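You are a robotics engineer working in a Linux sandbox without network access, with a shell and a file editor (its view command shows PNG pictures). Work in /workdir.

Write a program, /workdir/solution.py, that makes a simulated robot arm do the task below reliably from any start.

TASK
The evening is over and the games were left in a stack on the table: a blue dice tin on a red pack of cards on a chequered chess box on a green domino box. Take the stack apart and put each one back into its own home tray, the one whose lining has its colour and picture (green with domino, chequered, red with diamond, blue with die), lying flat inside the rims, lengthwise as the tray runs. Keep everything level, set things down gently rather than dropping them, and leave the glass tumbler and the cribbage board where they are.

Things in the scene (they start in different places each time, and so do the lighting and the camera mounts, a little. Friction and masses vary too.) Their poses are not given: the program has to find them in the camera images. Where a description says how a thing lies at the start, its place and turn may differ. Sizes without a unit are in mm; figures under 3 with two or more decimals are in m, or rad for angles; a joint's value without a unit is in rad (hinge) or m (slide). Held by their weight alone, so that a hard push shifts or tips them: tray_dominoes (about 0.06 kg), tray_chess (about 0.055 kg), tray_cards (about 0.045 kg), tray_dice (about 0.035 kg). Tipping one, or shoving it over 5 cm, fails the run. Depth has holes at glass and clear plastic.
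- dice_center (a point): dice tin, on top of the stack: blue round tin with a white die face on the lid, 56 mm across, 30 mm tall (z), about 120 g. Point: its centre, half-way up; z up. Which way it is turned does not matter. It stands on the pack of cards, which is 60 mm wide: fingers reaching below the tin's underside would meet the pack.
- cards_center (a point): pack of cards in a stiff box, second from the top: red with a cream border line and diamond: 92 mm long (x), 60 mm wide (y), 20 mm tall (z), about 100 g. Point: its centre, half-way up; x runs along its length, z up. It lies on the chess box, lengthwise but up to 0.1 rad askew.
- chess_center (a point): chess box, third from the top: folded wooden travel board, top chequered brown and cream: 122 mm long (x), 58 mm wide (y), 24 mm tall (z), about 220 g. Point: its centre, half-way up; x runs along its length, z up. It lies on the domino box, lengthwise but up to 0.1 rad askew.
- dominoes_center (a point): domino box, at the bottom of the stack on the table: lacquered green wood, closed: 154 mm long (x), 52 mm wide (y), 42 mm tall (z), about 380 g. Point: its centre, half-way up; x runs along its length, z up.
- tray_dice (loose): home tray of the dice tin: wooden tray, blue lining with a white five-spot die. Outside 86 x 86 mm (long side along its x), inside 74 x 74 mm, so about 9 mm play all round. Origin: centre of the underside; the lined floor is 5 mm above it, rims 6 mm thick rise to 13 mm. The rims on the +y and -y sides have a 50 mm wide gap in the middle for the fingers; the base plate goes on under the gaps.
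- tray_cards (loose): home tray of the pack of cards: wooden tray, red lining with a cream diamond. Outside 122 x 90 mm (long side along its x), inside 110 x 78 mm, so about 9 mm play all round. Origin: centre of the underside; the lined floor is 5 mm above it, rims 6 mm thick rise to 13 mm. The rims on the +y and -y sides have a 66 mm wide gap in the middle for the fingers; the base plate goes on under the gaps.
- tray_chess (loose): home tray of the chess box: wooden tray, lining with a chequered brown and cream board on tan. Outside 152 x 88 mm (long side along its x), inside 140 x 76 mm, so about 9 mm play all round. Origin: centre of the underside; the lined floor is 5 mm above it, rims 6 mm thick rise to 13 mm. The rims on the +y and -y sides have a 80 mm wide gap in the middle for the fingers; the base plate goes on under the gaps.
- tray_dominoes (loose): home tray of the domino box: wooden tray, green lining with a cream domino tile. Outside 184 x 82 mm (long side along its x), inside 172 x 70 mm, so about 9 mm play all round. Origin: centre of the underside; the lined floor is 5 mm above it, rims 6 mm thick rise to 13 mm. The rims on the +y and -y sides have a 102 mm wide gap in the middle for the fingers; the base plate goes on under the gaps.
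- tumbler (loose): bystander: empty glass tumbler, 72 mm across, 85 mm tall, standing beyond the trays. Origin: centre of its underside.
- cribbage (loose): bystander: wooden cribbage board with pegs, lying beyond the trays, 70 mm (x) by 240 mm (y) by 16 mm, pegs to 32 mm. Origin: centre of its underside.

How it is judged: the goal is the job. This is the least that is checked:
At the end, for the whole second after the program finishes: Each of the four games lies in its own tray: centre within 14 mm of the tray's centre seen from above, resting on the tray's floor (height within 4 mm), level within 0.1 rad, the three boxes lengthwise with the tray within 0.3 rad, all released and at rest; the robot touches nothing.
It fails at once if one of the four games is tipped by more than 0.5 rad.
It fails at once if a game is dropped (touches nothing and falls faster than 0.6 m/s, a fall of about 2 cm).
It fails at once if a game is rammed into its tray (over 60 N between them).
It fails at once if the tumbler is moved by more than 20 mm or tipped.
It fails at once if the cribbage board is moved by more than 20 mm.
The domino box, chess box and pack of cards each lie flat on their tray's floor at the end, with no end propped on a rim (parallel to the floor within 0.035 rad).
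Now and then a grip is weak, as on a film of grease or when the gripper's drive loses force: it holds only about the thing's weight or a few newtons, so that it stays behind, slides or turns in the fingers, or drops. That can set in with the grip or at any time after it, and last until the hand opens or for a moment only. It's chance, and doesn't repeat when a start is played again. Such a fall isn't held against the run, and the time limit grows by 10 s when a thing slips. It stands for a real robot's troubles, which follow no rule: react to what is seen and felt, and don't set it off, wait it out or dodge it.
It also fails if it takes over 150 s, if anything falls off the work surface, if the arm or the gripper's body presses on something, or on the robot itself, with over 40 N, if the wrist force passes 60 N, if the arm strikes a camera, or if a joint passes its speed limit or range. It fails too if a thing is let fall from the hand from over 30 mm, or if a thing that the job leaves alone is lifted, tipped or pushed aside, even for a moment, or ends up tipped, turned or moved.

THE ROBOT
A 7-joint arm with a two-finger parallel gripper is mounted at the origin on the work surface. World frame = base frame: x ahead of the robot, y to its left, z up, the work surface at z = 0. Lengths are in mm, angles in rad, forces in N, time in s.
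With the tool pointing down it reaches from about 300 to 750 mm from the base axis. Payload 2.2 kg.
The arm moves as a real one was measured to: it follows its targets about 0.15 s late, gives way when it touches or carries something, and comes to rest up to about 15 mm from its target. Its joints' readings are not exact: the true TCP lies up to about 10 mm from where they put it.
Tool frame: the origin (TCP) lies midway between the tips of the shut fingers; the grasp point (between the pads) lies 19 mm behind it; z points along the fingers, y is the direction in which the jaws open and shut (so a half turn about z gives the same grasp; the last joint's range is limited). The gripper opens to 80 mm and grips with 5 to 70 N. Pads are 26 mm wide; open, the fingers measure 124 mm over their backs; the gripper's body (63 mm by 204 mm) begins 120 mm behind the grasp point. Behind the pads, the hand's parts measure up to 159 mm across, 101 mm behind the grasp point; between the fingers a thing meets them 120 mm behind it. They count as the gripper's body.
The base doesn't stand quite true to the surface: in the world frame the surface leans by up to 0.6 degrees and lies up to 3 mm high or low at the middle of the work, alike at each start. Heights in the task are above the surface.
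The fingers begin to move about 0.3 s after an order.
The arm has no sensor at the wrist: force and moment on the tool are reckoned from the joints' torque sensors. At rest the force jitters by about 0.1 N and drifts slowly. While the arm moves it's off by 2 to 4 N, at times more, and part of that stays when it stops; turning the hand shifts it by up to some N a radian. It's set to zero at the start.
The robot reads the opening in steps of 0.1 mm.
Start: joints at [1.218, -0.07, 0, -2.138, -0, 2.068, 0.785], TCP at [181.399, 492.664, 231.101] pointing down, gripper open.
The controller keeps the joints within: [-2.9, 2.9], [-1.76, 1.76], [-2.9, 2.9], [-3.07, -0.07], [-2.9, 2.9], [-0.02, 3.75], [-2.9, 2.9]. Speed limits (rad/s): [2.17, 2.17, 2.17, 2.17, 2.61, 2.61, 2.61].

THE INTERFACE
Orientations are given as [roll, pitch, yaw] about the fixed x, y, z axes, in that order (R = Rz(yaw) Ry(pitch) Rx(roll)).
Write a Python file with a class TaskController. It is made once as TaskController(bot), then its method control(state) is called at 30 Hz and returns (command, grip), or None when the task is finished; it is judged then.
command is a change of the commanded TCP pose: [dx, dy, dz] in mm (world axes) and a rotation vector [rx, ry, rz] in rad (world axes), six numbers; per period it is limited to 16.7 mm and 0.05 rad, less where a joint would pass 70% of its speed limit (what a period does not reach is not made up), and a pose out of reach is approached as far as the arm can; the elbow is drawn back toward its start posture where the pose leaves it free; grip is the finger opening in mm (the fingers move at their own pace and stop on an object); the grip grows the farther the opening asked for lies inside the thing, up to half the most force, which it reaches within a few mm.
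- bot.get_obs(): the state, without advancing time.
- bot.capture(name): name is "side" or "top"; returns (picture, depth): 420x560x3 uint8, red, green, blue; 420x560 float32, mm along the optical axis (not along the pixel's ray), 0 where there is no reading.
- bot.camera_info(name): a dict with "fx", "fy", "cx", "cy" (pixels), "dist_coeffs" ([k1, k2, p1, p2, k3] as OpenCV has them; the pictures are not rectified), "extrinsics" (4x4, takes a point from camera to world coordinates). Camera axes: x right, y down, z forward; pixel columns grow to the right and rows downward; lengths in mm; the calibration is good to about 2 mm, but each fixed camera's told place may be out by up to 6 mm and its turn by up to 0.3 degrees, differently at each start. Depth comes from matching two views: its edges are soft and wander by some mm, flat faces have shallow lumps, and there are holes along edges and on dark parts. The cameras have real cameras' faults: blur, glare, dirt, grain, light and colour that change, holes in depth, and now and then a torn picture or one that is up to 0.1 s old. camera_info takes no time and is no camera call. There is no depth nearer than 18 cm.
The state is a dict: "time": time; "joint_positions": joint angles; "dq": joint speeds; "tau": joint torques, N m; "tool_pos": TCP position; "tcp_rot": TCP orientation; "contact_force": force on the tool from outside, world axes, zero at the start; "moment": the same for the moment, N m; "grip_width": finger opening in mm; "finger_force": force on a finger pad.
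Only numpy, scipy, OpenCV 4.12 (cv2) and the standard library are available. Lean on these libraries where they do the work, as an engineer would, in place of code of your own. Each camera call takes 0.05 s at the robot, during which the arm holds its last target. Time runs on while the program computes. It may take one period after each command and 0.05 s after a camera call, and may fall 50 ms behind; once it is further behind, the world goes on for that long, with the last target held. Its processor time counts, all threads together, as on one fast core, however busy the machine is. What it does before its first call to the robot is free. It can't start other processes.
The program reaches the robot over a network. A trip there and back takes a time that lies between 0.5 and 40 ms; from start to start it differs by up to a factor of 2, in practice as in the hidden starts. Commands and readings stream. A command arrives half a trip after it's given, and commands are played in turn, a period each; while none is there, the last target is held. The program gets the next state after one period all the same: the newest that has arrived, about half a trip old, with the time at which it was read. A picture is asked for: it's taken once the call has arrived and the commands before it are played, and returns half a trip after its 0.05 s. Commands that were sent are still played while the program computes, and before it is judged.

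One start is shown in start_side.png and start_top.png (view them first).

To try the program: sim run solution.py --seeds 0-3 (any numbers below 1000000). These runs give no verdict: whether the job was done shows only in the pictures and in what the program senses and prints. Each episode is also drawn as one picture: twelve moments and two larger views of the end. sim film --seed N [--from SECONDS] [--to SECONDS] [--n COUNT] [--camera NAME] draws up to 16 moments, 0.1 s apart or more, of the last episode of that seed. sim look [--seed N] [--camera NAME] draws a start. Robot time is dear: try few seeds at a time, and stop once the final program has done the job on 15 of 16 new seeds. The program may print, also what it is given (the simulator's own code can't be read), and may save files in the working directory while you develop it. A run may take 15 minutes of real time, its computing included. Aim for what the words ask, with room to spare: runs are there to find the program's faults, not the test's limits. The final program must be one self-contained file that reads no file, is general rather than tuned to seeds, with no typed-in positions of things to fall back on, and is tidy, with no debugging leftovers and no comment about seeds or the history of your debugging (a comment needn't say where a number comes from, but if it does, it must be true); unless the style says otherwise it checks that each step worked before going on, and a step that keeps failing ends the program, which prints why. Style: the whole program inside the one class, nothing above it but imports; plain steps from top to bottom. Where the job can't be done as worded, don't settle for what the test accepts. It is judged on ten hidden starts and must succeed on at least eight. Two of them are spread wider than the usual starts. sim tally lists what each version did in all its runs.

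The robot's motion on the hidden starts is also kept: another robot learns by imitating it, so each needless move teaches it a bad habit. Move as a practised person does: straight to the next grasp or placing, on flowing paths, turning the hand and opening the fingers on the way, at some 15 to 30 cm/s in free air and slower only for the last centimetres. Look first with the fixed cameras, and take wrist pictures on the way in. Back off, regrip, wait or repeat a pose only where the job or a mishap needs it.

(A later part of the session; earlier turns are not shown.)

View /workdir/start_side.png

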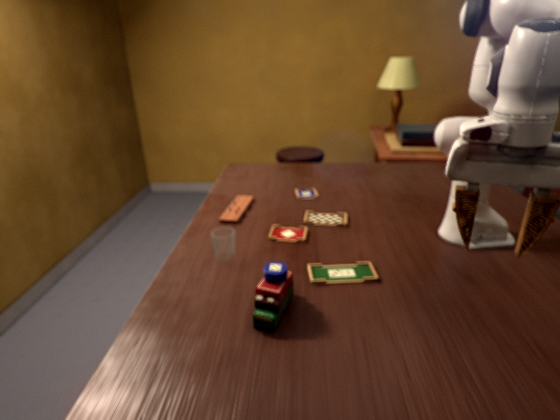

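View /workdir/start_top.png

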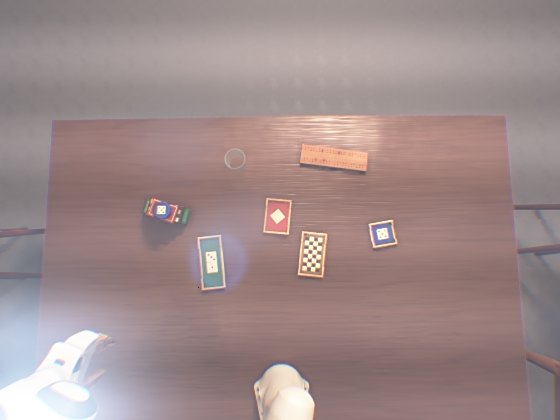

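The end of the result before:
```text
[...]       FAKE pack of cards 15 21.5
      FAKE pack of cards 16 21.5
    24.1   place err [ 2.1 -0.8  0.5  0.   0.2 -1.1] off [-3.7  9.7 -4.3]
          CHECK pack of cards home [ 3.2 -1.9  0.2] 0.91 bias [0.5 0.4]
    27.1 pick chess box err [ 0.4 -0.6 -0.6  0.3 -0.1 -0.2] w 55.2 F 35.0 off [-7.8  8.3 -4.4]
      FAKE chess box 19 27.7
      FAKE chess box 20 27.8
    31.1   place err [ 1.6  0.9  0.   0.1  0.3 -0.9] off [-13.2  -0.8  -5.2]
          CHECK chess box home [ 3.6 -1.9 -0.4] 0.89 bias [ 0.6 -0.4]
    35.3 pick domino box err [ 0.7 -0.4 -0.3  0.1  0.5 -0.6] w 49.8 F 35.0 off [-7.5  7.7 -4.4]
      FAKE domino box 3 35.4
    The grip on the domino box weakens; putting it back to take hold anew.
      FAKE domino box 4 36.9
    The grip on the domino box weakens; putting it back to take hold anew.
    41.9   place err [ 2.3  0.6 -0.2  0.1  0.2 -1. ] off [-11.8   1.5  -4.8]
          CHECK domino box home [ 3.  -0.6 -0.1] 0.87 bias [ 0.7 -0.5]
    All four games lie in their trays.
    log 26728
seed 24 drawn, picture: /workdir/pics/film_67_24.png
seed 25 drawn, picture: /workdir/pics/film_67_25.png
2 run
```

```bash
cd /workdir && cat > lg2.py <<'E'
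import pickle,sys,numpy as np
np.set_printoptions(precision=1,suppress=True,linewidth=200)
L=pickle.load(open('d/r%s.pkl'%sys.argv[1],'rb'))['log']; a,b,k=map(float,sys.argv[2:5])
L=[l for l in L if a<=l[0]['time']<=b][::int(k)]; o=L[0][2][:3]
for l in L: s=l[0]; print('%.2f %-16s'%(s['time'],l[1]),'goal',l[2][:3]-o,'hand',l[3][:3]-o,'grip',l[5],'w %.1f F %.1f fz %.1f'%(s['grip_width'],s['finger_force'],s['contact_force'][2]))
E
python3 lg2.py 26728 5.8 13 3; echo; python3 lg2.py 26727 33.2 34.6 1; echo; python3 lg2.py 26727 21.4 26.4 3
```

```text
5.80 wait_for_fingers goal [0. 0. 0.] hand [ 2.4  0.2 -1.7] grip 44 w 53.2 F 35.0 fz 3.8
5.90 travel           goal [0.  0.1 0.5] hand [ 2.4  0.1 -1.7] grip 44 w 53.2 F 35.0 fz 3.8
6.00 travel           goal [0.  0.1 4.3] hand [ 2.4 -0.  -1.5] grip 44 w 51.9 F 34.0 fz 0.5
6.10 travel           goal [ 0.1  0.5 10.8] hand [ 2.4 -0.1 -0.5] grip 44 w 51.9 F 33.9 fz -0.5
6.20 regrip           goal [ 0.1  1.2 12.6] hand [1.2 0.9 3.1] grip 44 w 51.9 F 33.9 fz -0.8
6.30 regrip           goal [0.1 0.9 9.7] hand [ 1.5  1.6 10.2] grip 44 w 51.9 F 33.9 fz 1.8
6.40 regrip           goal [0.1 0.5 4.8] hand [ 1.4  2.6 12.7] grip 44 w 51.9 F 33.9 fz 1.5
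6.50 regrip           goal [0.  0.1 1. ] hand [-0.6  2.6  8.9] grip 44 w 51.9 F 33.9 fz 1.2
6.60 wait_for_fingers goal [0.  0.  0.1] hand [-0.8  1.9  2.9] grip 74 w 51.9 F 33.9 fz -0.4
6.70 wait_for_fingers goal [0.  0.  0.1] hand [-0.1  1.4 -1.2] grip 74 w 51.9 F 33.9 fz -0.5
6.80 wait_for_fingers goal [0.  0.  0.1] hand [ 0.8  1.4 -1.7] grip 74 w 51.9 F 33.9 fz 0.9
6.90 wait_for_fingers goal [0.  0.  0.1] hand [ 1.2  1.5 -1.7] grip 74 w 51.9 F 33.9 fz 2.3
7.00 wait_for_fingers goal [0.  0.  0.1] hand [ 1.5  1.4 -1.8] grip 74 w 56.1 F 0.2 fz 1.8
7.10 wait_for_fingers goal [0.  0.  0.1] hand [ 1.8  1.7 -1.9] grip 74 w 65.1 F 0.0 fz 2.1
7.20 wait_for_fingers goal [0.  0.  0.1] hand [ 2.   1.9 -2. ] grip 44 w 72.6 F 0.0 fz 2.4
7.38 wait_for_fingers goal [0.  0.  0.1] hand [ 2.   2.  -1.9] grip 44 w 74.0 F 0.0 fz 2.7
7.48 wait_for_fingers goal [0.  0.  0.1] hand [ 1.9  1.9 -2. ] grip 44 w 74.0 F 0.0 fz 2.7
7.58 wait_for_fingers goal [0.  0.  0.1] hand [ 2.   2.  -2.1] grip 44 w 68.5 F 0.0 fz 2.6
7.68 wait_for_fingers goal [0.  0.  0.1] hand [ 2.   2.1 -2.1] grip 44 w 59.1 F 0.0 fz 2.6
7.78 wait_for_fingers goal [0.  0.  0.1] hand [ 2.   2.  -2.2] grip 44 w 51.9 F 35.0 fz 3.4
7.88 regrip           goal [0.  0.1 0.1] hand [ 2.1  1.9 -2.2] grip 44 w 51.9 F 12.0 fz 3.5
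7.98 regrip           goal [0. 0. 0.] hand [ 2.1  1.7 -2.2] grip 44 w 51.9 F 35.0 fz 1.9
8.08 regrip           goal [0. 0. 0.] hand [ 1.5  0.5 -2.1] grip 44 w 51.9 F 35.0 fz 2.9
8.18 wait_for_fingers goal [0. 0. 0.] hand [ 1.3 -0.1 -2. ] grip 74 w 51.9 F 35.0 fz 2.8
8.28 wait_for_fingers goal [0. 0. 0.] hand [ 1.4 -0.1 -2. ] grip 74 w 51.9 F 35.0 fz 2.5
8.38 wait_for_fingers goal [0. 0. 0.] hand [ 1.3 -0.  -2. ] grip 74 w 51.9 F 35.0 fz 2.4
8.48 wait_for_fingers goal [0. 0. 0.] hand [ 1.3 -0.1 -2. ] grip 74 w 52.2 F 29.2 fz 2.4
8.58 wait_for_fingers goal [0. 0. 0.] hand [ 1.3 -0.1 -2. ] grip 74 w 58.8 F 0.0 fz 2.4
8.68 wait_for_fingers goal [0. 0. 0.] hand [ 1.2 -0.2 -2.1] grip 74 w 68.4 F 0.0 fz 2.1
8.78 wait_for_fingers goal [0. 0. 0.] hand [ 1.1 -0.3 -2.1] grip 44 w 73.3 F 0.0 fz 2.3
8.97 wait_for_fingers goal [0. 0. 0.] hand [ 1.1 -0.3 -2.1] grip 44 w 74.0 F 0.0 fz 2.3
9.07 wait_for_fingers goal [0. 0. 0.] hand [ 1.1 -0.3 -2.1] grip 44 w 73.3 F 0.0 fz 2.4
9.17 wait_for_fingers goal [0. 0. 0.] hand [ 1.1 -0.3 -2.1] grip 44 w 65.5 F 0.0 fz 2.4
9.27 wait_for_fingers goal [0. 0. 0.] hand [ 1.1 -0.3 -2.1] grip 44 w 55.8 F 0.3 fz 2.4
9.37 wait_for_fingers goal [0. 0. 0.] hand [ 1.1 -0.3 -2.1] grip 44 w 51.9 F 35.0 fz 2.2
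9.47 travel           goal [0.  0.1 0.5] hand [ 1.1 -0.3 -2.1] grip 44 w 52.2 F 27.7 fz 2.4
9.57 regrip           goal [0.  0.1 0.3] hand [ 1.2 -0.2 -1.9] grip 44 w 53.2 F 16.5 fz 0.9
9.67 regrip           goal [0.  0.  0.1] hand [ 1.6  0.1 -1.4] grip 44 w 53.2 F 16.4 fz 0.6
9.77 wait_for_fingers goal [0. 0. 0.] hand [ 1.7  0.2 -1.3] grip 74 w 53.2 F 16.4 fz 0.7
9.87 wait_for_fingers goal [0. 0. 0.] hand [ 1.6  0.  -1.3] grip 74 w 53.2 F 16.4 fz 0.8
9.97 wait_for_fingers goal [0. 0. 0.] hand [ 1.5 -0.2 -1.3] grip 74 w 53.2 F 16.4 fz 0.5
10.07 wait_for_fingers goal [0. 0. 0.] hand [ 1.5 -0.1 -1.4] grip 74 w 53.4 F 13.7 fz 0.4
10.17 wait_for_fingers goal [0. 0. 0.] hand [ 1.5 -0.1 -1.4] grip 74 w 60.1 F 0.0 fz 1.7
10.27 wait_for_fingers goal [0. 0. 0.] hand [ 1.5 -0.  -1.4] grip 74 w 69.7 F 0.0 fz 1.5
10.37 wait_for_fingers goal [0. 0. 0.] hand [ 1.5 -0.  -1.4] grip 44 w 73.5 F 0.0 fz 1.5
10.55 wait_for_fingers goal [0. 0. 0.] hand [ 1.5 -0.1 -1.4] grip 44 w 74.0 F 0.0 fz 1.5
10.65 wait_for_fingers goal [0. 0. 0.] hand [ 1.5 -0.1 -1.4] grip 44 w 73.3 F 0.0 fz 1.1
10.75 wait_for_fingers goal [0. 0. 0.] hand [ 1.5 -0.1 -1.4] grip 44 w 65.5 F 0.0 fz 1.1
10.85 wait_for_fingers goal [0. 0. 0.] hand [ 1.5 -0.  -1.4] grip 44 w 55.8 F 0.3 fz 1.3
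10.95 wait_for_fingers goal [0. 0. 0.] hand [ 1.5 -0.1 -1.5] grip 44 w 51.8 F 35.0 fz 1.3
11.05 regrip           goal [0.  0.1 0.1] hand [ 1.5 -0.1 -1.5] grip 44 w 52.4 F 24.0 fz 1.8
11.15 regrip           goal [0. 0. 0.] hand [ 1.5 -0.  -1.3] grip 44 w 53.2 F 16.9 fz 0.4
11.25 regrip           goal [0. 0. 0.] hand [ 1.6  0.2 -1.3] grip 44 w 53.2 F 16.8 fz 1.1
11.35 wait_for_fingers goal [0. 0. 0.] hand [ 1.6  0.2 -1.3] grip 74 w 53.2 F 16.8 fz 1.2
11.45 wait_for_fingers goal [0. 0. 0.] hand [ 1.6  0.2 -1.4] grip 74 w 53.2 F 16.8 fz 1.5
11.55 wait_for_fingers goal [0. 0. 0.] hand [ 1.6  0.2 -1.4] grip 74 w 53.2 F 16.8 fz 1.6
11.65 wait_for_fingers goal [0. 0. 0.] hand [ 1.6  0.2 -1.4] grip 74 w 53.3 F 14.1 fz 1.8
11.75 wait_for_fingers goal [0. 0. 0.] hand [ 1.6  0.2 -1.4] grip 74 w 60.1 F 0.0 fz 1.8
11.85 wait_for_fingers goal [0. 0. 0.] hand [ 1.6  0.2 -1.4] grip 74 w 69.7 F 0.0 fz 1.6
11.95 wait_for_fingers goal [0. 0. 0.] hand [ 1.6  0.2 -1.4] grip 44 w 73.5 F 0.0 fz 1.4
12.12 wait_for_fingers goal [0. 0. 0.] hand [ 1.6  0.1 -1.4] grip 44 w 74.0 F 0.0 fz 1.4
12.22 wait_for_fingers goal [0. 0. 0.] hand [ 1.6  0.1 -1.4] grip 44 w 73.6 F 0.0 fz 1.2
12.32 wait_for_fingers goal [0. 0. 0.] hand [ 1.6  0.1 -1.4] grip 44 w 66.3 F 0.0 fz 1.1
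12.43 wait_for_fingers goal [0. 0. 0.] hand [ 1.6  0.1 -1.4] grip 44 w 56.6 F 0.0 fz 1.1
12.53 wait_for_fingers goal [0. 0. 0.] hand [ 1.6  0.1 -1.4] grip 44 w 51.8 F 35.0 fz 1.1
12.62 travel           goal [0.  0.1 0.5] hand [ 1.6  0.1 -1.4] grip 44 w 51.8 F 35.0 fz 1.1
12.72 travel           goal [0.  0.1 4.3] hand [ 1.6  0.1 -1.3] grip 44 w 51.8 F 35.0 fz 0.2
12.82 travel           goal [ 0.1  0.5 11. ] hand [ 1.3  0.5 -0.3] grip 44 w 51.8 F 35.0 fz -0.7
12.93 travel           goal [ 0.5  4.5 17. ] hand [0.2 1.  4.8] grip 44 w 51.8 F 35.0 fz -1.4

33.23 travel           goal [0. 0. 0.] hand [ 0.3 -0.6  0. ] grip 40 w 49.6 F 35.0 fz -0.0
33.26 travel           goal [0.  0.  0.1] hand [ 0.3 -0.6  0. ] grip 40 w 49.6 F 35.0 fz 0.0
33.29 travel           goal [0.  0.  0.7] hand [ 0.3 -0.6  0. ] grip 40 w 49.6 F 35.0 fz 0.2
33.33 travel           goal [0.  0.  1.9] hand [ 0.3 -0.6  0. ] grip 40 w 49.9 F 30.8 fz 0.3
33.36 travel           goal [0.  0.  3.8] hand [ 0.3 -0.6  0. ] grip 40 w 50.0 F 28.1 fz 0.3
33.39 travel           goal [0.  0.  6.5] hand [ 0.3 -0.6  0.1] grip 40 w 50.0 F 27.4 fz -0.3
33.42 travel           goal [0.  0.  9.8] hand [ 0.3 -0.6  0.1] grip 40 w 50.0 F 27.3 fz -1.7
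33.46 travel           goal [ 0.   0.  13.8] hand [ 0.4 -0.7  0.4] grip 40 w 50.0 F 27.3 fz -1.9
33.49 travel           goal [ 0.   0.  18.3] hand [ 0.4 -0.7  1. ] grip 40 w 50.0 F 27.2 fz -2.5
33.52 travel           goal [-0.   0.4 23.1] hand [ 0.4 -0.7  2.2] grip 40 w 49.9 F 27.2 fz -2.6
33.56 regrip           goal [-0.   0.4 23. ] hand [ 0.5 -0.6  4.2] grip 40 w 49.8 F 12.0 fz -3.3
33.59 regrip           goal [-0.   0.4 22.8] hand [ 0.7 -0.7  7. ] grip 40 w 49.6 F 27.2 fz -3.7
33.62 regrip           goal [-0.   0.4 22.3] hand [ 0.9 -0.7 10.7] grip 40 w 49.3 F 27.2 fz -4.0
33.66 regrip           goal [-0.   0.3 21.5] hand [ 1.2 -0.8 15. ] grip 40 w 48.6 F 27.2 fz -2.9
33.69 regrip           goal [-0.   0.3 20.4] hand [ 1.2 -0.6 19.1] grip 40 w 47.1 F 27.2 fz -1.2
33.73 regrip           goal [-0.   0.3 19. ] hand [ 1.4 -0.7 22.4] grip 40 w 44.0 F 1.5 fz 3.3
33.76 travel           goal [-0.   0.4 19. ] hand [ 1.8 -0.9 24.3] grip 40 w 42.0 F 0.0 fz 2.4
33.79 travel           goal [-0.   0.4 19.1] hand [ 1.4 -0.5 24.3] grip 40 w 41.0 F 0.0 fz 1.5
33.83 travel           goal [-0.   0.4 19.5] hand [ 0.3  0.2 23.1] grip 40 w 40.4 F 2.5 fz 3.0
33.86 travel           goal [-0.   0.4 20.5] hand [-0.   0.4 22.2] grip 40 w 40.2 F 4.9 fz 5.3
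33.89 travel           goal [-0.   0.4 22.1] hand [ 1.  -0.2 22. ] grip 40 w 40.2 F 2.8 fz 4.0
33.92 travel           goal [-0.   0.4 24.5] hand [ 1.5 -0.4 21.9] grip 40 w 40.1 F 2.7 fz 4.5
33.96 travel           goal [-0.   0.4 27.5] hand [ 1.5 -0.4 21.8] grip 40 w 40.1 F 2.5 fz 4.4
33.99 travel           goal [-0.   0.4 31.3] hand [ 1.7 -0.5 22. ] grip 40 w 40.1 F 2.3 fz 3.8
34.02 travel           goal [-0.   0.4 35.8] hand [ 1.8 -0.7 22.4] grip 40 w 40.1 F 1.8 fz 3.0
34.06 travel           goal [-0.   0.4 41. ] hand [ 1.6 -0.7 23. ] grip 40 w 40.1 F 0.9 fz 1.2
34.09 travel           goal [-0.   0.4 46.8] hand [ 1.2 -0.4 24. ] grip 80.0 w 39.9 F 0.2 fz -0.8
34.12 travel           goal [-0.1  0.7 53.3] hand [ 0.8  0.  25.4] grip 80.0 w 39.9 F 0.0 fz -1.4
34.16 travel           goal [-0.3  1.5 60.1] hand [ 0.6  0.2 27.7] grip 80.0 w 39.9 F 0.0 fz -2.0
34.19 travel           goal [-0.6  2.8 67.4] hand [ 0.8  0.2 30.9] grip 80.0 w 39.9 F 0.0 fz -2.6
34.23 travel           goal [-1.   4.7 74.9] hand [ 1.3 -0.  35.1] grip 80.0 w 39.9 F 0.0 fz -1.9
34.26 travel           goal [-1.6  7.1 82.6] hand [ 2.  -0.4 40.3] grip 80.0 w 39.9 F 0.0 fz -2.6
34.29 travel           goal [-2.4 10.3 90.3] hand [ 2.7 -0.7 46.3] grip 80.0 w 39.9 F 0.0 fz -2.5
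34.33 travel           goal [-3.2 14.  98. ] hand [ 3.3 -0.5 52.9] grip 80.0 w 39.9 F 0.0 fz -1.6
34.36 travel           goal [ -4.3  18.5 105.6] hand [ 3.6  0.2 60. ] grip 80.0 w 39.9 F 0.0 fz -1.3
34.39 travel           goal [ -5.5  23.5 112.8] hand [ 3.5  1.8 67.4] grip 80.0 w 39.9 F 0.0 fz -1.9
34.42 travel           goal [ -6.8  29.2 119.7] hand [ 3.2  4.1 75. ] grip 80.0 w 40.3 F 0.0 fz -1.2
34.46 travel           goal [ -8.3  35.5 126.1] hand [ 2.9  7.1 82.9] grip 80.0 w 42.2 F 0.0 fz -0.2
34.49 travel           goal [ -9.9  42.4 132. ] hand [ 2.5 10.8 90.8] grip 80.0 w 44.7 F 0.0 fz -0.7
34.52 travel           goal [-11.6  49.7 137.2] hand [ 2.  15.2 98.6] grip 80.0 w 47.8 F 0.0 fz -0.3
34.56 travel           goal [-13.4  57.5 141.7] hand [  1.2  20.2 106.1] grip 80.0 w 50.8 F 0.0 fz 1.0
34.59 travel           goal [-15.3  65.6 145.5] hand [  0.2  26.  113.1] grip 80.0 w 54.1 F 0.0 fz 0.5

21.42 travel           goal [0. 0. 0.] hand [-0.  -0.5 -0.2] grip 46 w 55.8 F 34.9 fz 0.1
21.52 regrip           goal [-0.  -0.   0.4] hand [ 0.  -0.5 -0.2] grip 46 w 55.8 F 35.0 fz 0.4
21.62 regrip           goal [-0.  -0.   0.1] hand [ 0.  -0.5 -0.2] grip 46 w 55.8 F 34.9 fz -1.1
21.72 wait_for_fingers goal [-0.  -0.1 -0.1] hand [-0.  -0.5 -0.2] grip 76 w 55.8 F 34.9 fz -0.1
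21.82 wait_for_fingers goal [-0.  -0.1 -0.1] hand [-0.  -0.5 -0.2] grip 76 w 55.8 F 35.0 fz 0.5
21.92 wait_for_fingers goal [-0.  -0.1 -0.1] hand [-0.  -0.5 -0.2] grip 76 w 55.8 F 35.0 fz 1.4
22.02 wait_for_fingers goal [-0.  -0.1 -0.1] hand [-0.  -0.5 -0.3] grip 76 w 55.8 F 35.0 fz 2.2
22.12 wait_for_fingers goal [-0.  -0.1 -0.1] hand [-0.1 -0.6 -0.3] grip 76 w 60.6 F 0.0 fz -0.9
22.22 wait_for_fingers goal [-0.  -0.1 -0.1] hand [-0.4 -1.  -0.3] grip 76 w 69.8 F 0.0 fz -0.6
22.32 wait_for_fingers goal [-0.  -0.1 -0.1] hand [-0.6 -1.3 -0.4] grip 46 w 75.2 F 0.0 fz -0.4
22.48 wait_for_fingers goal [-0.  -0.1 -0.1] hand [-0.8 -1.5 -0.4] grip 46 w 76.0 F 0.0 fz -0.4
22.58 wait_for_fingers goal [-0.  -0.1 -0.1] hand [-0.8 -1.4 -0.4] grip 46 w 75.6 F 0.0 fz -0.4
22.68 wait_for_fingers goal [-0.  -0.1 -0.1] hand [-0.8 -1.5 -0.5] grip 46 w 68.3 F 0.0 fz -0.6
22.78 wait_for_fingers goal [-0.  -0.1 -0.1] hand [-0.9 -1.6 -0.5] grip 46 w 58.6 F 0.5 fz -0.9
22.88 travel           goal [ 0.   0.  -0.1] hand [-0.9 -1.7 -0.5] grip 46 w 55.8 F 35.0 fz -0.3
22.98 regrip           goal [-0.  -0.  -0.1] hand [-0.9 -1.6 -0.5] grip 46 w 55.8 F 35.0 fz 0.2
23.08 regrip           goal [-0.  -0.1 -0.1] hand [-0.9 -1.6 -0.5] grip 46 w 55.8 F 35.0 fz 0.9
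23.18 wait_for_fingers goal [-0.  -0.1 -0.1] hand [-0.9 -1.6 -0.5] grip 76 w 55.8 F 35.0 fz 1.5
23.28 wait_for_fingers goal [-0.  -0.1 -0.1] hand [-0.9 -1.6 -0.5] grip 76 w 55.8 F 35.0 fz 1.8
23.38 wait_for_fingers goal [-0.  -0.1 -0.1] hand [-0.9 -1.6 -0.5] grip 76 w 55.8 F 35.0 fz 2.0
23.48 wait_for_fingers goal [-0.  -0.1 -0.1] hand [-0.9 -1.6 -0.5] grip 76 w 55.8 F 35.0 fz 2.2
23.58 wait_for_fingers goal [-0.  -0.1 -0.1] hand [-0.8 -1.5 -0.5] grip 76 w 60.6 F 0.0 fz -0.7
23.68 wait_for_fingers goal [-0.  -0.1 -0.1] hand [-0.6 -1.2 -0.6] grip 76 w 69.8 F 0.0 fz -0.6
23.78 wait_for_fingers goal [-0.  -0.1 -0.1] hand [-0.5 -1.  -0.6] grip 46 w 75.2 F 0.0 fz -0.3
23.95 wait_for_fingers goal [-0.  -0.1 -0.1] hand [-0.6 -1.1 -0.6] grip 46 w 76.0 F 0.0 fz -0.2
24.05 wait_for_fingers goal [-0.  -0.1 -0.1] hand [-0.6 -1.1 -0.5] grip 46 w 75.6 F 0.0 fz -0.6
24.15 wait_for_fingers goal [-0.  -0.1 -0.1] hand [-0.7 -1.1 -0.5] grip 46 w 68.3 F 0.0 fz -0.5
24.25 wait_for_fingers goal [-0.  -0.1 -0.1] hand [-0.6 -1.1 -0.6] grip 46 w 58.6 F 0.0 fz -0.5
24.35 travel           goal [-0.   0.  -0.1] hand [-0.6 -1.1 -0.6] grip 46 w 55.8 F 35.0 fz -0.8
24.45 travel           goal [-0.   0.   1.3] hand [-0.6 -1.1 -0.6] grip 46 w 55.8 F 35.0 fz -0.5
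24.55 regrip           goal [-0. -0.  1.] hand [-0.6 -1.1 -0.5] grip 46 w 57.3 F 5.9 fz -1.2
24.65 regrip           goal [-0.  -0.1  0.2] hand [-0.6 -1.1  0.1] grip 46 w 57.3 F 5.5 fz -0.7
24.75 wait_for_fingers goal [-0.  -0.1 -0.1] hand [-0.7 -1.1  0.1] grip 76 w 57.3 F 5.5 fz -0.3
24.85 wait_for_fingers goal [-0.  -0.1 -0.1] hand [-0.6 -1.1  0.1] grip 76 w 57.3 F 5.5 fz -0.4
24.95 wait_for_fingers goal [-0.  -0.1 -0.1] hand [-0.6 -1.1  0.1] grip 76 w 57.3 F 5.5 fz -0.2
25.05 wait_for_fingers goal [-0.  -0.1 -0.1] hand [-0.6 -1.1  0.1] grip 76 w 57.3 F 5.5 fz -0.3
25.15 wait_for_fingers goal [-0.  -0.1 -0.1] hand [-0.6 -1.   0.1] grip 76 w 62.1 F 0.0 fz -0.5
25.25 wait_for_fingers goal [-0.  -0.1 -0.1] hand [-0.6 -0.9  0.1] grip 76 w 71.4 F 0.0 fz -0.2
25.35 wait_for_fingers goal [-0.  -0.1 -0.1] hand [-0.5 -0.9  0.1] grip 46 w 75.5 F 0.0 fz -0.4
25.52 wait_for_fingers goal [-0.  -0.1 -0.1] hand [-0.6 -1.   0.1] grip 46 w 76.0 F 0.0 fz -0.4
25.62 wait_for_fingers goal [-0.  -0.1 -0.1] hand [-0.6 -1.   0.1] grip 46 w 75.2 F 0.0 fz -0.4
25.73 wait_for_fingers goal [-0.  -0.1 -0.1] hand [-0.6 -1.   0.1] grip 46 w 67.5 F 0.0 fz -0.3
25.82 wait_for_fingers goal [-0.  -0.1 -0.1] hand [-0.6 -1.   0.1] grip 46 w 57.8 F 0.8 fz -0.4
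25.93 travel           goal [ 0.   0.  -0.1] hand [-0.6 -1.   0.1] grip 46 w 54.9 F 35.0 fz -0.1
26.02 travel           goal [0.  0.  1.4] hand [-0.6 -0.9  0.1] grip 46 w 54.9 F 35.0 fz -0.0
26.12 travel           goal [0.  0.  6.8] hand [-0.6 -1.   0.1] grip 46 w 54.9 F 35.0 fz -0.4
26.23 travel           goal [ 0.4  1.1 14.2] hand [-0.9 -0.7  0.8] grip 46 w 54.9 F 35.0 fz -3.6
26.32 travel           goal [ 2.1  6.2 19.7] hand [-0.6 -0.6  5.6] grip 46 w 54.9 F 35.0 fz -3.8
```

```bash
cd /workdir && python3 - <<'E'
import pickle,glob,os,numpy as np
m=[]
for f in sorted(glob.glob('d/r*.pkl'),key=os.path.getmtime)[-24:-2]:
    L=pickle.load(open(f,'rb'))['log']
    for i in range(1,len(L)):
        if L[i-1][1]=='wait_for_fingers' and L[i][1]=='travel' and L[i][5]<50:
            m.append(min(l[0]['finger_force'] for l in L[i:i+14] if l[5]==L[i][5]))
print(np.sort(m).round(1))
E
sed -i 's/    FIRM = 25 /    FIRM = 31 /' solution.py; grep -n FIRM solution.py
```

```text
[ 0.   0.   0.   0.   3.8  7.3  8.5  9.  11.7 16.3 17.3 18.9 33.9 34.6
 34.8 34.9 34.9 34.9 34.9 34.9 34.9 34.9 34.9 34.9 34.9 34.9 34.9 34.9
 34.9 34.9 34.9 35.  35.  35.  35.  35.  35.  35.  35.  35.  35.  35.
 35.  35.  35.  35.  35.  35.  35.  35.  35.  35.  35.  35.  35.  35.
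 35.  35.  35.  35.  35.  35.  35.  35.  35.  35.  35.  35.  35.  35.
 35.  35.  35.  35.  35.  35.  35.  35.  35.  35.  35.  35.  35.  35.
 35.  35.  35.  35.  35.  35.  35.  35.  35.  35.  35.  35.  35.  35.
 35.  35. ]
29:    FIRM = 31    # least finger force (N) of a sound grip
126:            if fits and self.state["finger_force"] > self.FIRM:
385:            weak = self.state["finger_force"] < self.FIRM and np.linalg.norm(pose[:2] - start[:2]) < 8
```

```bash
cd /workdir && sim run solution.py --seeds 200-207 | grep -v drawn
```

```text
seed 200: ran (34.02 s, 0.26 s of it while the program computed)
  peaks (forces smoothed over 0.04 s; joint_speed as a share of its limit): {'wrist_N': 7.98, 'joint_speed': 0.48}
  printed:
    All four games lie in their trays.
seed 201: ran (36.15 s, 0.46 s of it while the program computed)
  peaks (forces smoothed over 0.04 s; joint_speed as a share of its limit): {'wrist_N': 5.71, 'joint_speed': 0.52}
  printed:
    All four games lie in their trays.
seed 202: ran (33.52 s, 0.82 s of it while the program computed)
  peaks (forces smoothed over 0.04 s; joint_speed as a share of its limit): {'wrist_N': 7.49, 'joint_speed': 0.5}
  printed:
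    The grip on the domino box weakens; putting it back to take hold anew.
    All four games lie in their trays.
seed 203: ran (35.63 s, 0.53 s of it while the program computed)
  peaks (forces smoothed over 0.04 s; joint_speed as a share of its limit): {'wrist_N': 6.18, 'joint_speed': 0.49}
  printed:
    All four games lie in their trays.
seed 204: ran (34.63 s, 0.76 s of it while the program computed)
  peaks (forces smoothed over 0.04 s; joint_speed as a share of its limit): {'wrist_N': 6.36, 'joint_speed': 0.5}
  printed:
    All four games lie in their trays.
seed 205: ran (35.31 s, 0.5 s of it while the program computed)
  peaks (forces smoothed over 0.04 s; joint_speed as a share of its limit): {'wrist_N': 6.95, 'joint_speed': 0.42}
  printed:
    All four games lie in their trays.
seed 206: ran (39.72 s, 0.47 s of it while the program computed)
  peaks (forces smoothed over 0.04 s; joint_speed as a share of its limit): {'wrist_N': 5.48, 'joint_speed': 0.5}
  printed:
    The grip on the domino box weakens; putting it back to take hold anew.
    All four games lie in their trays.
seed 207: ran (33.32 s, 0.72 s of it while the program computed)
  peaks (forces smoothed over 0.04 s; joint_speed as a share of its limit): {'wrist_N': 8.71, 'joint_speed': 0.48}
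  printed:
    All four games lie in their trays.
8 run
```

```bash
cd /workdir && sim run solution.py --seeds 208-215 | grep -v drawn; sim tally | tail -3; python3 - <<'E'
import cv2,glob,numpy as np
fs=sorted(glob.glob('pics/film_*_2[01][0-9].png'),key=lambda f:f[-7:])
T=[]
for f in fs:
    im=cv2.imread(f); t=im[675+120:675+340,70:540]; t=cv2.resize(t,None,fx=1.8,fy=1.8,interpolation=cv2.INTER_CUBIC)
    cv2.putText(t,f[-7:-4],(5,25),0,.9,(0,255,255),2); T.append(t)
for k in range(2):
    u=T[8*k:8*k+8]; cv2.imwrite('d/end%d.png'%k,np.vstack([np.hstack(u[i:i+2]) for i in range(0,8,2)]))
E
```

View /workdir/d/end0.png

View /workdir/d/end1.png

```text
seed 208: ran (35.0 s, 0.48 s of it while the program computed)
  peaks (forces smoothed over 0.04 s; joint_speed as a share of its limit): {'wrist_N': 7.27, 'joint_speed': 0.42}
  printed:
    All four games lie in their trays.
seed 209: ran (38.34 s, 0.46 s of it while the program computed)
  peaks (forces smoothed over 0.04 s; joint_speed as a share of its limit): {'wrist_N': 6.0, 'joint_speed': 0.34}
  printed:
    The grip on the domino box weakens; putting it back to take hold anew.
    All four games lie in their trays.
seed 210: ran (38.73 s, 0.28 s of it while the program computed)
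  peaks (forces smoothed over 0.04 s; joint_speed as a share of its limit): {'wrist_N': 6.86, 'joint_speed': 0.51}
  printed:
    The grip on the pack of cards weakens; putting it back to take hold anew.
    All four games lie in their trays.
seed 211: ran (35.31 s, 0.54 s of it while the program computed)
  peaks (forces smoothed over 0.04 s; joint_speed as a share of its limit): {'wrist_N': 5.22, 'joint_speed': 0.37}
  printed:
    The grip on the dice tin weakens; putting it back to take hold anew.
    All four games lie in their trays.
seed 212: ran (35.34 s, 0.53 s of it while the program computed)
  peaks (forces smoothed over 0.04 s; joint_speed as a share of its limit): {'wrist_N': 6.41, 'joint_speed': 0.53}
  printed:
    All four games lie in their trays.
seed 213: ran (37.21 s, 0.45 s of it while the program computed)
  peaks (forces smoothed over 0.04 s; joint_speed as a share of its limit): {'wrist_N': 6.95, 'joint_speed': 0.51}
  printed:
    All four games lie in their trays.
seed 214: ran (34.78 s, 0.5 s of it while the program computed)
  peaks (forces smoothed over 0.04 s; joint_speed as a share of its limit): {'wrist_N': 5.1, 'joint_speed': 0.5}
  printed:
    All four games lie in their trays.
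seed 215: ran (33.52 s, 0.47 s of it while the program computed)
  peaks (forces smoothed over 0.04 s; joint_speed as a share of its limit): {'wrist_N': 5.65, 'joint_speed': 0.42}
  printed:
    All four games lie in their trays.
8 run
version 11, solution.py: 16 runs, on seeds 100-115; peak wrist force 11 N, highest fall 24 mm, largest shift of a thing to be left alone 0 mm
version 12, dev.py: 2 runs, on seeds 24-25; peak wrist force 6 N, highest fall 0 mm, largest shift of a thing to be left alone 0 mm
version 13, solution.py as it stands: 16 runs, on seeds 200-215; peak wrist force 9 N, highest fall 0 mm, largest shift of a thing to be left alone 0 mm
```

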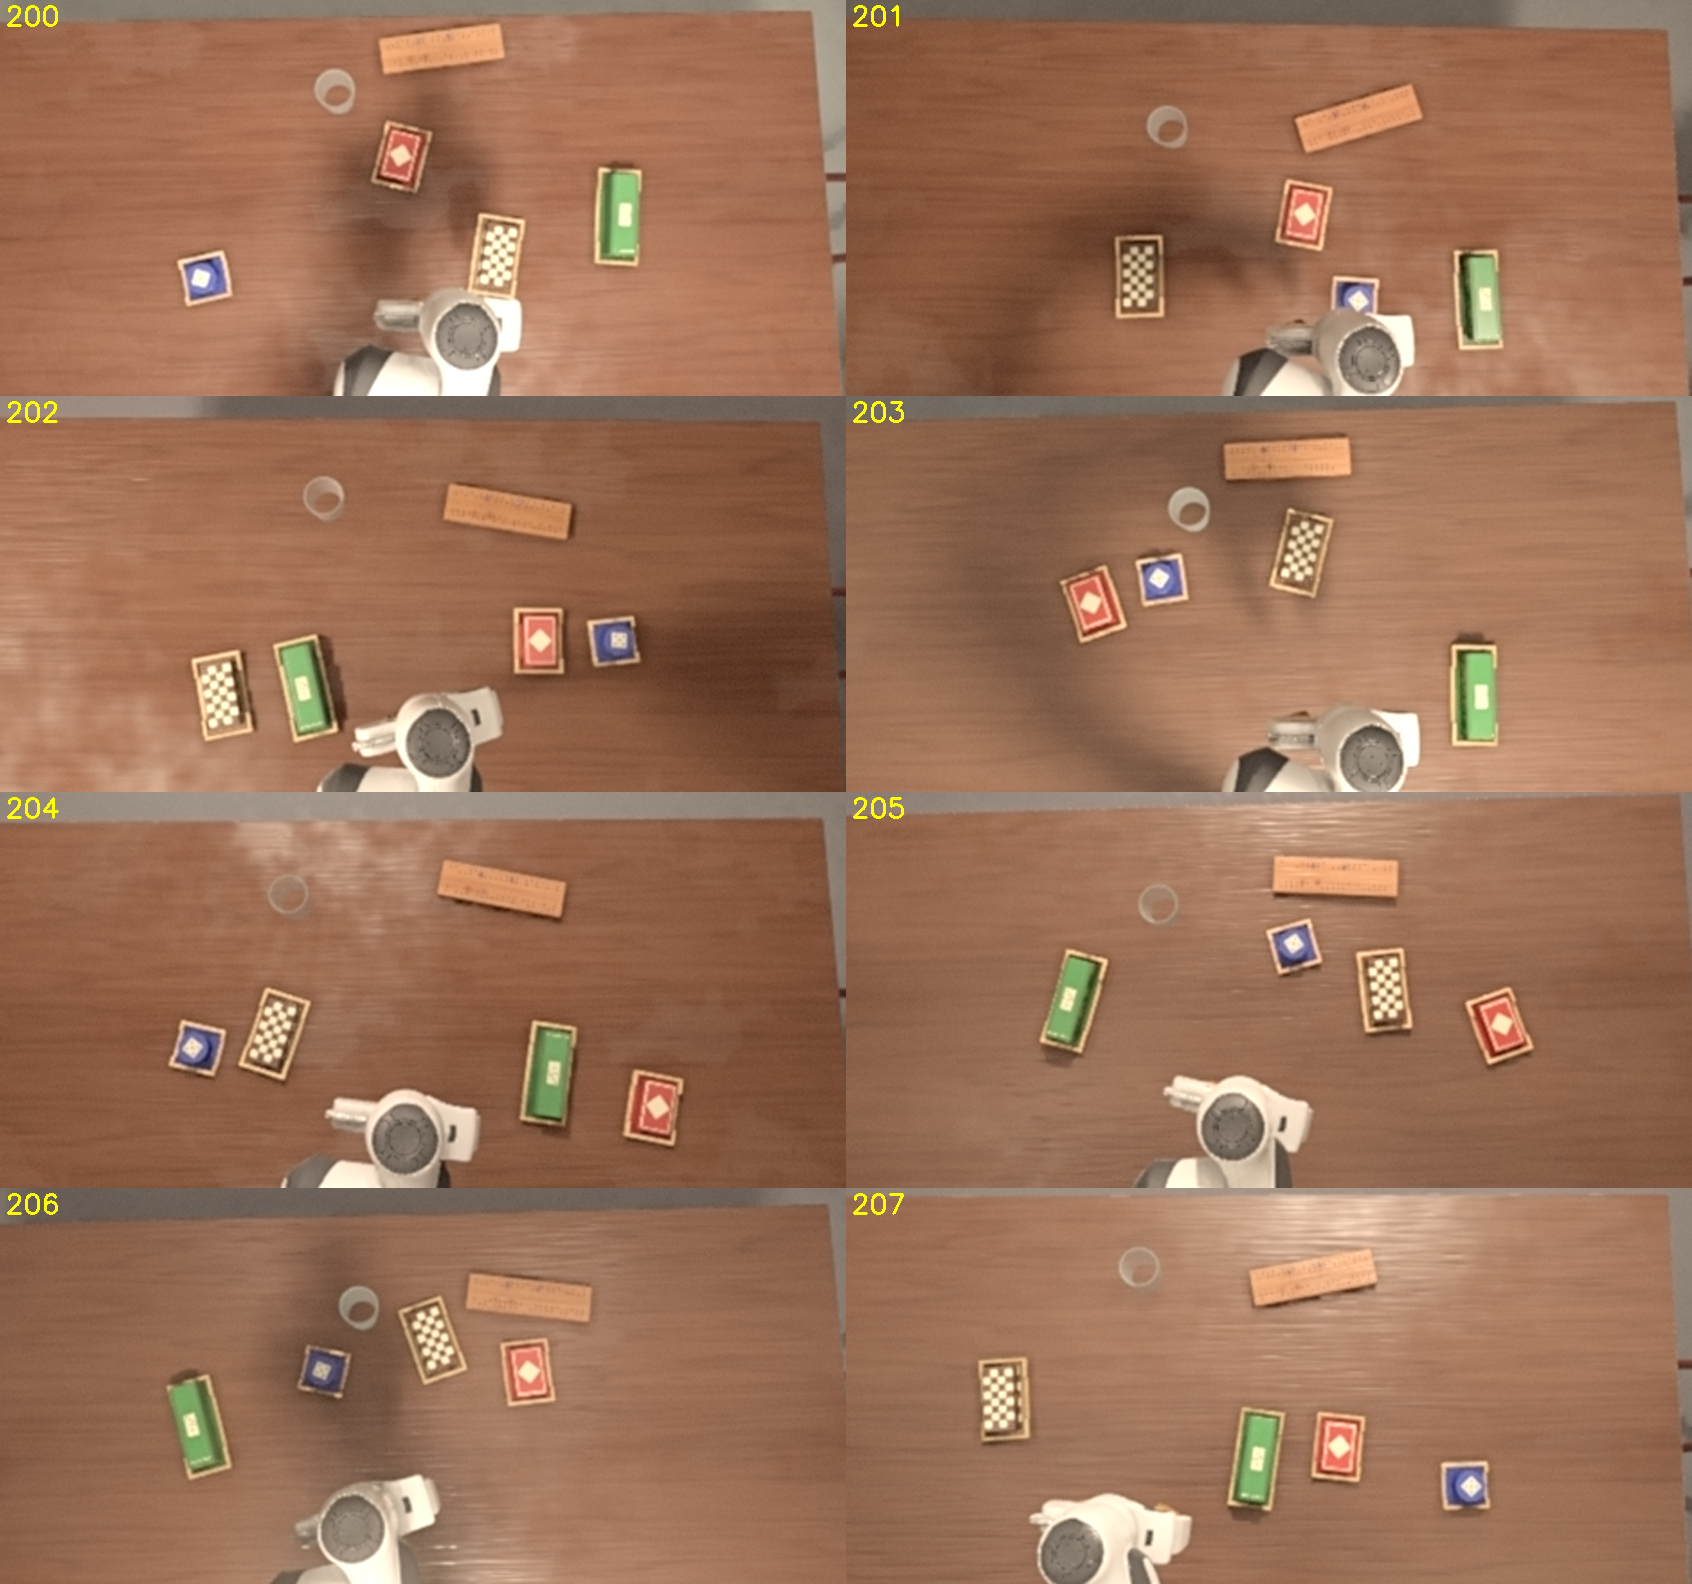

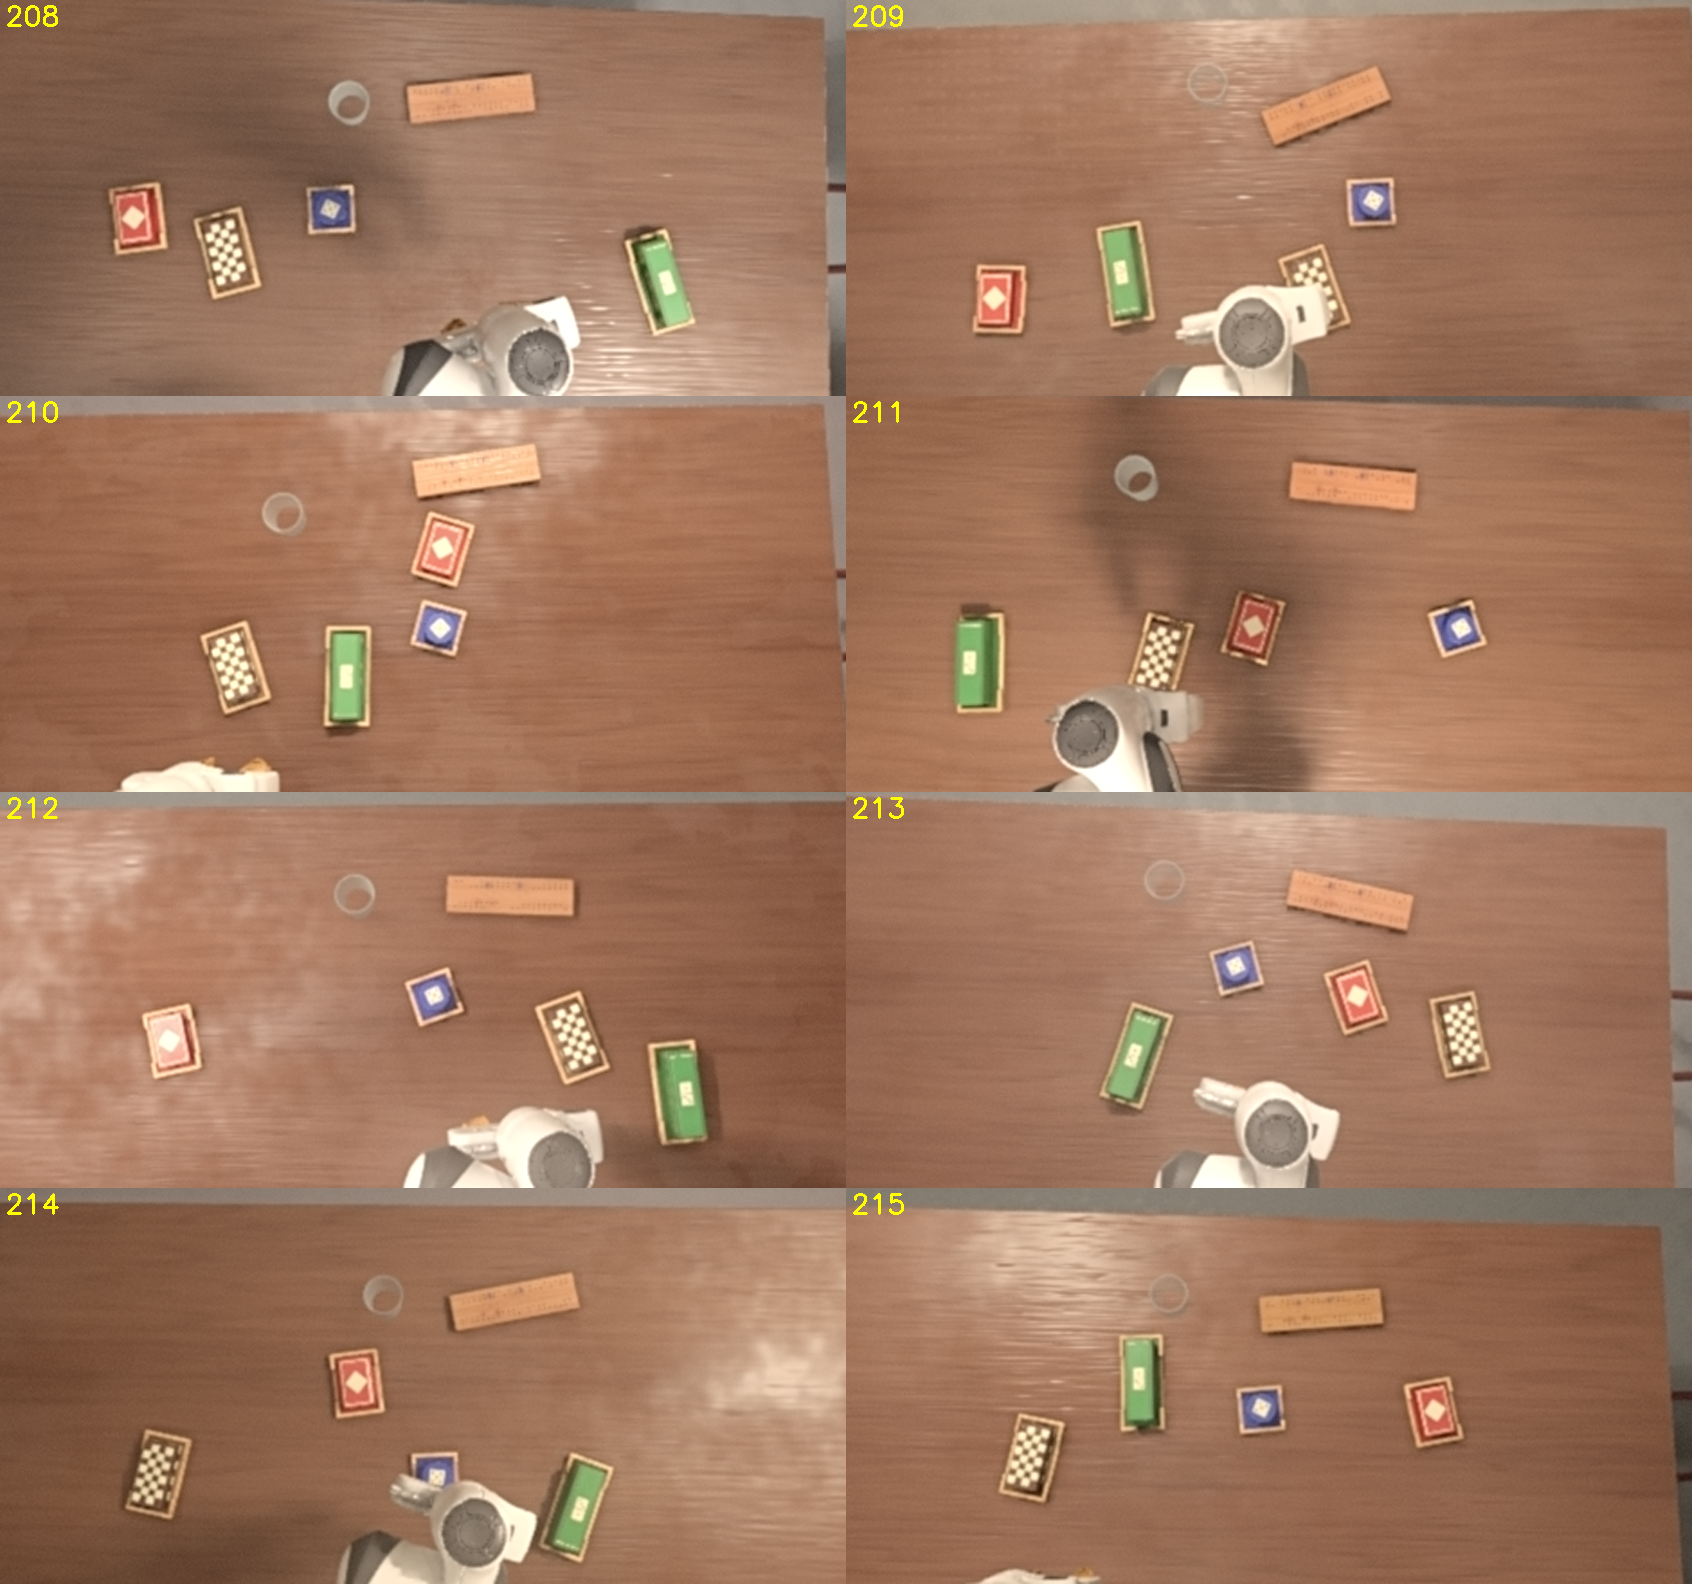

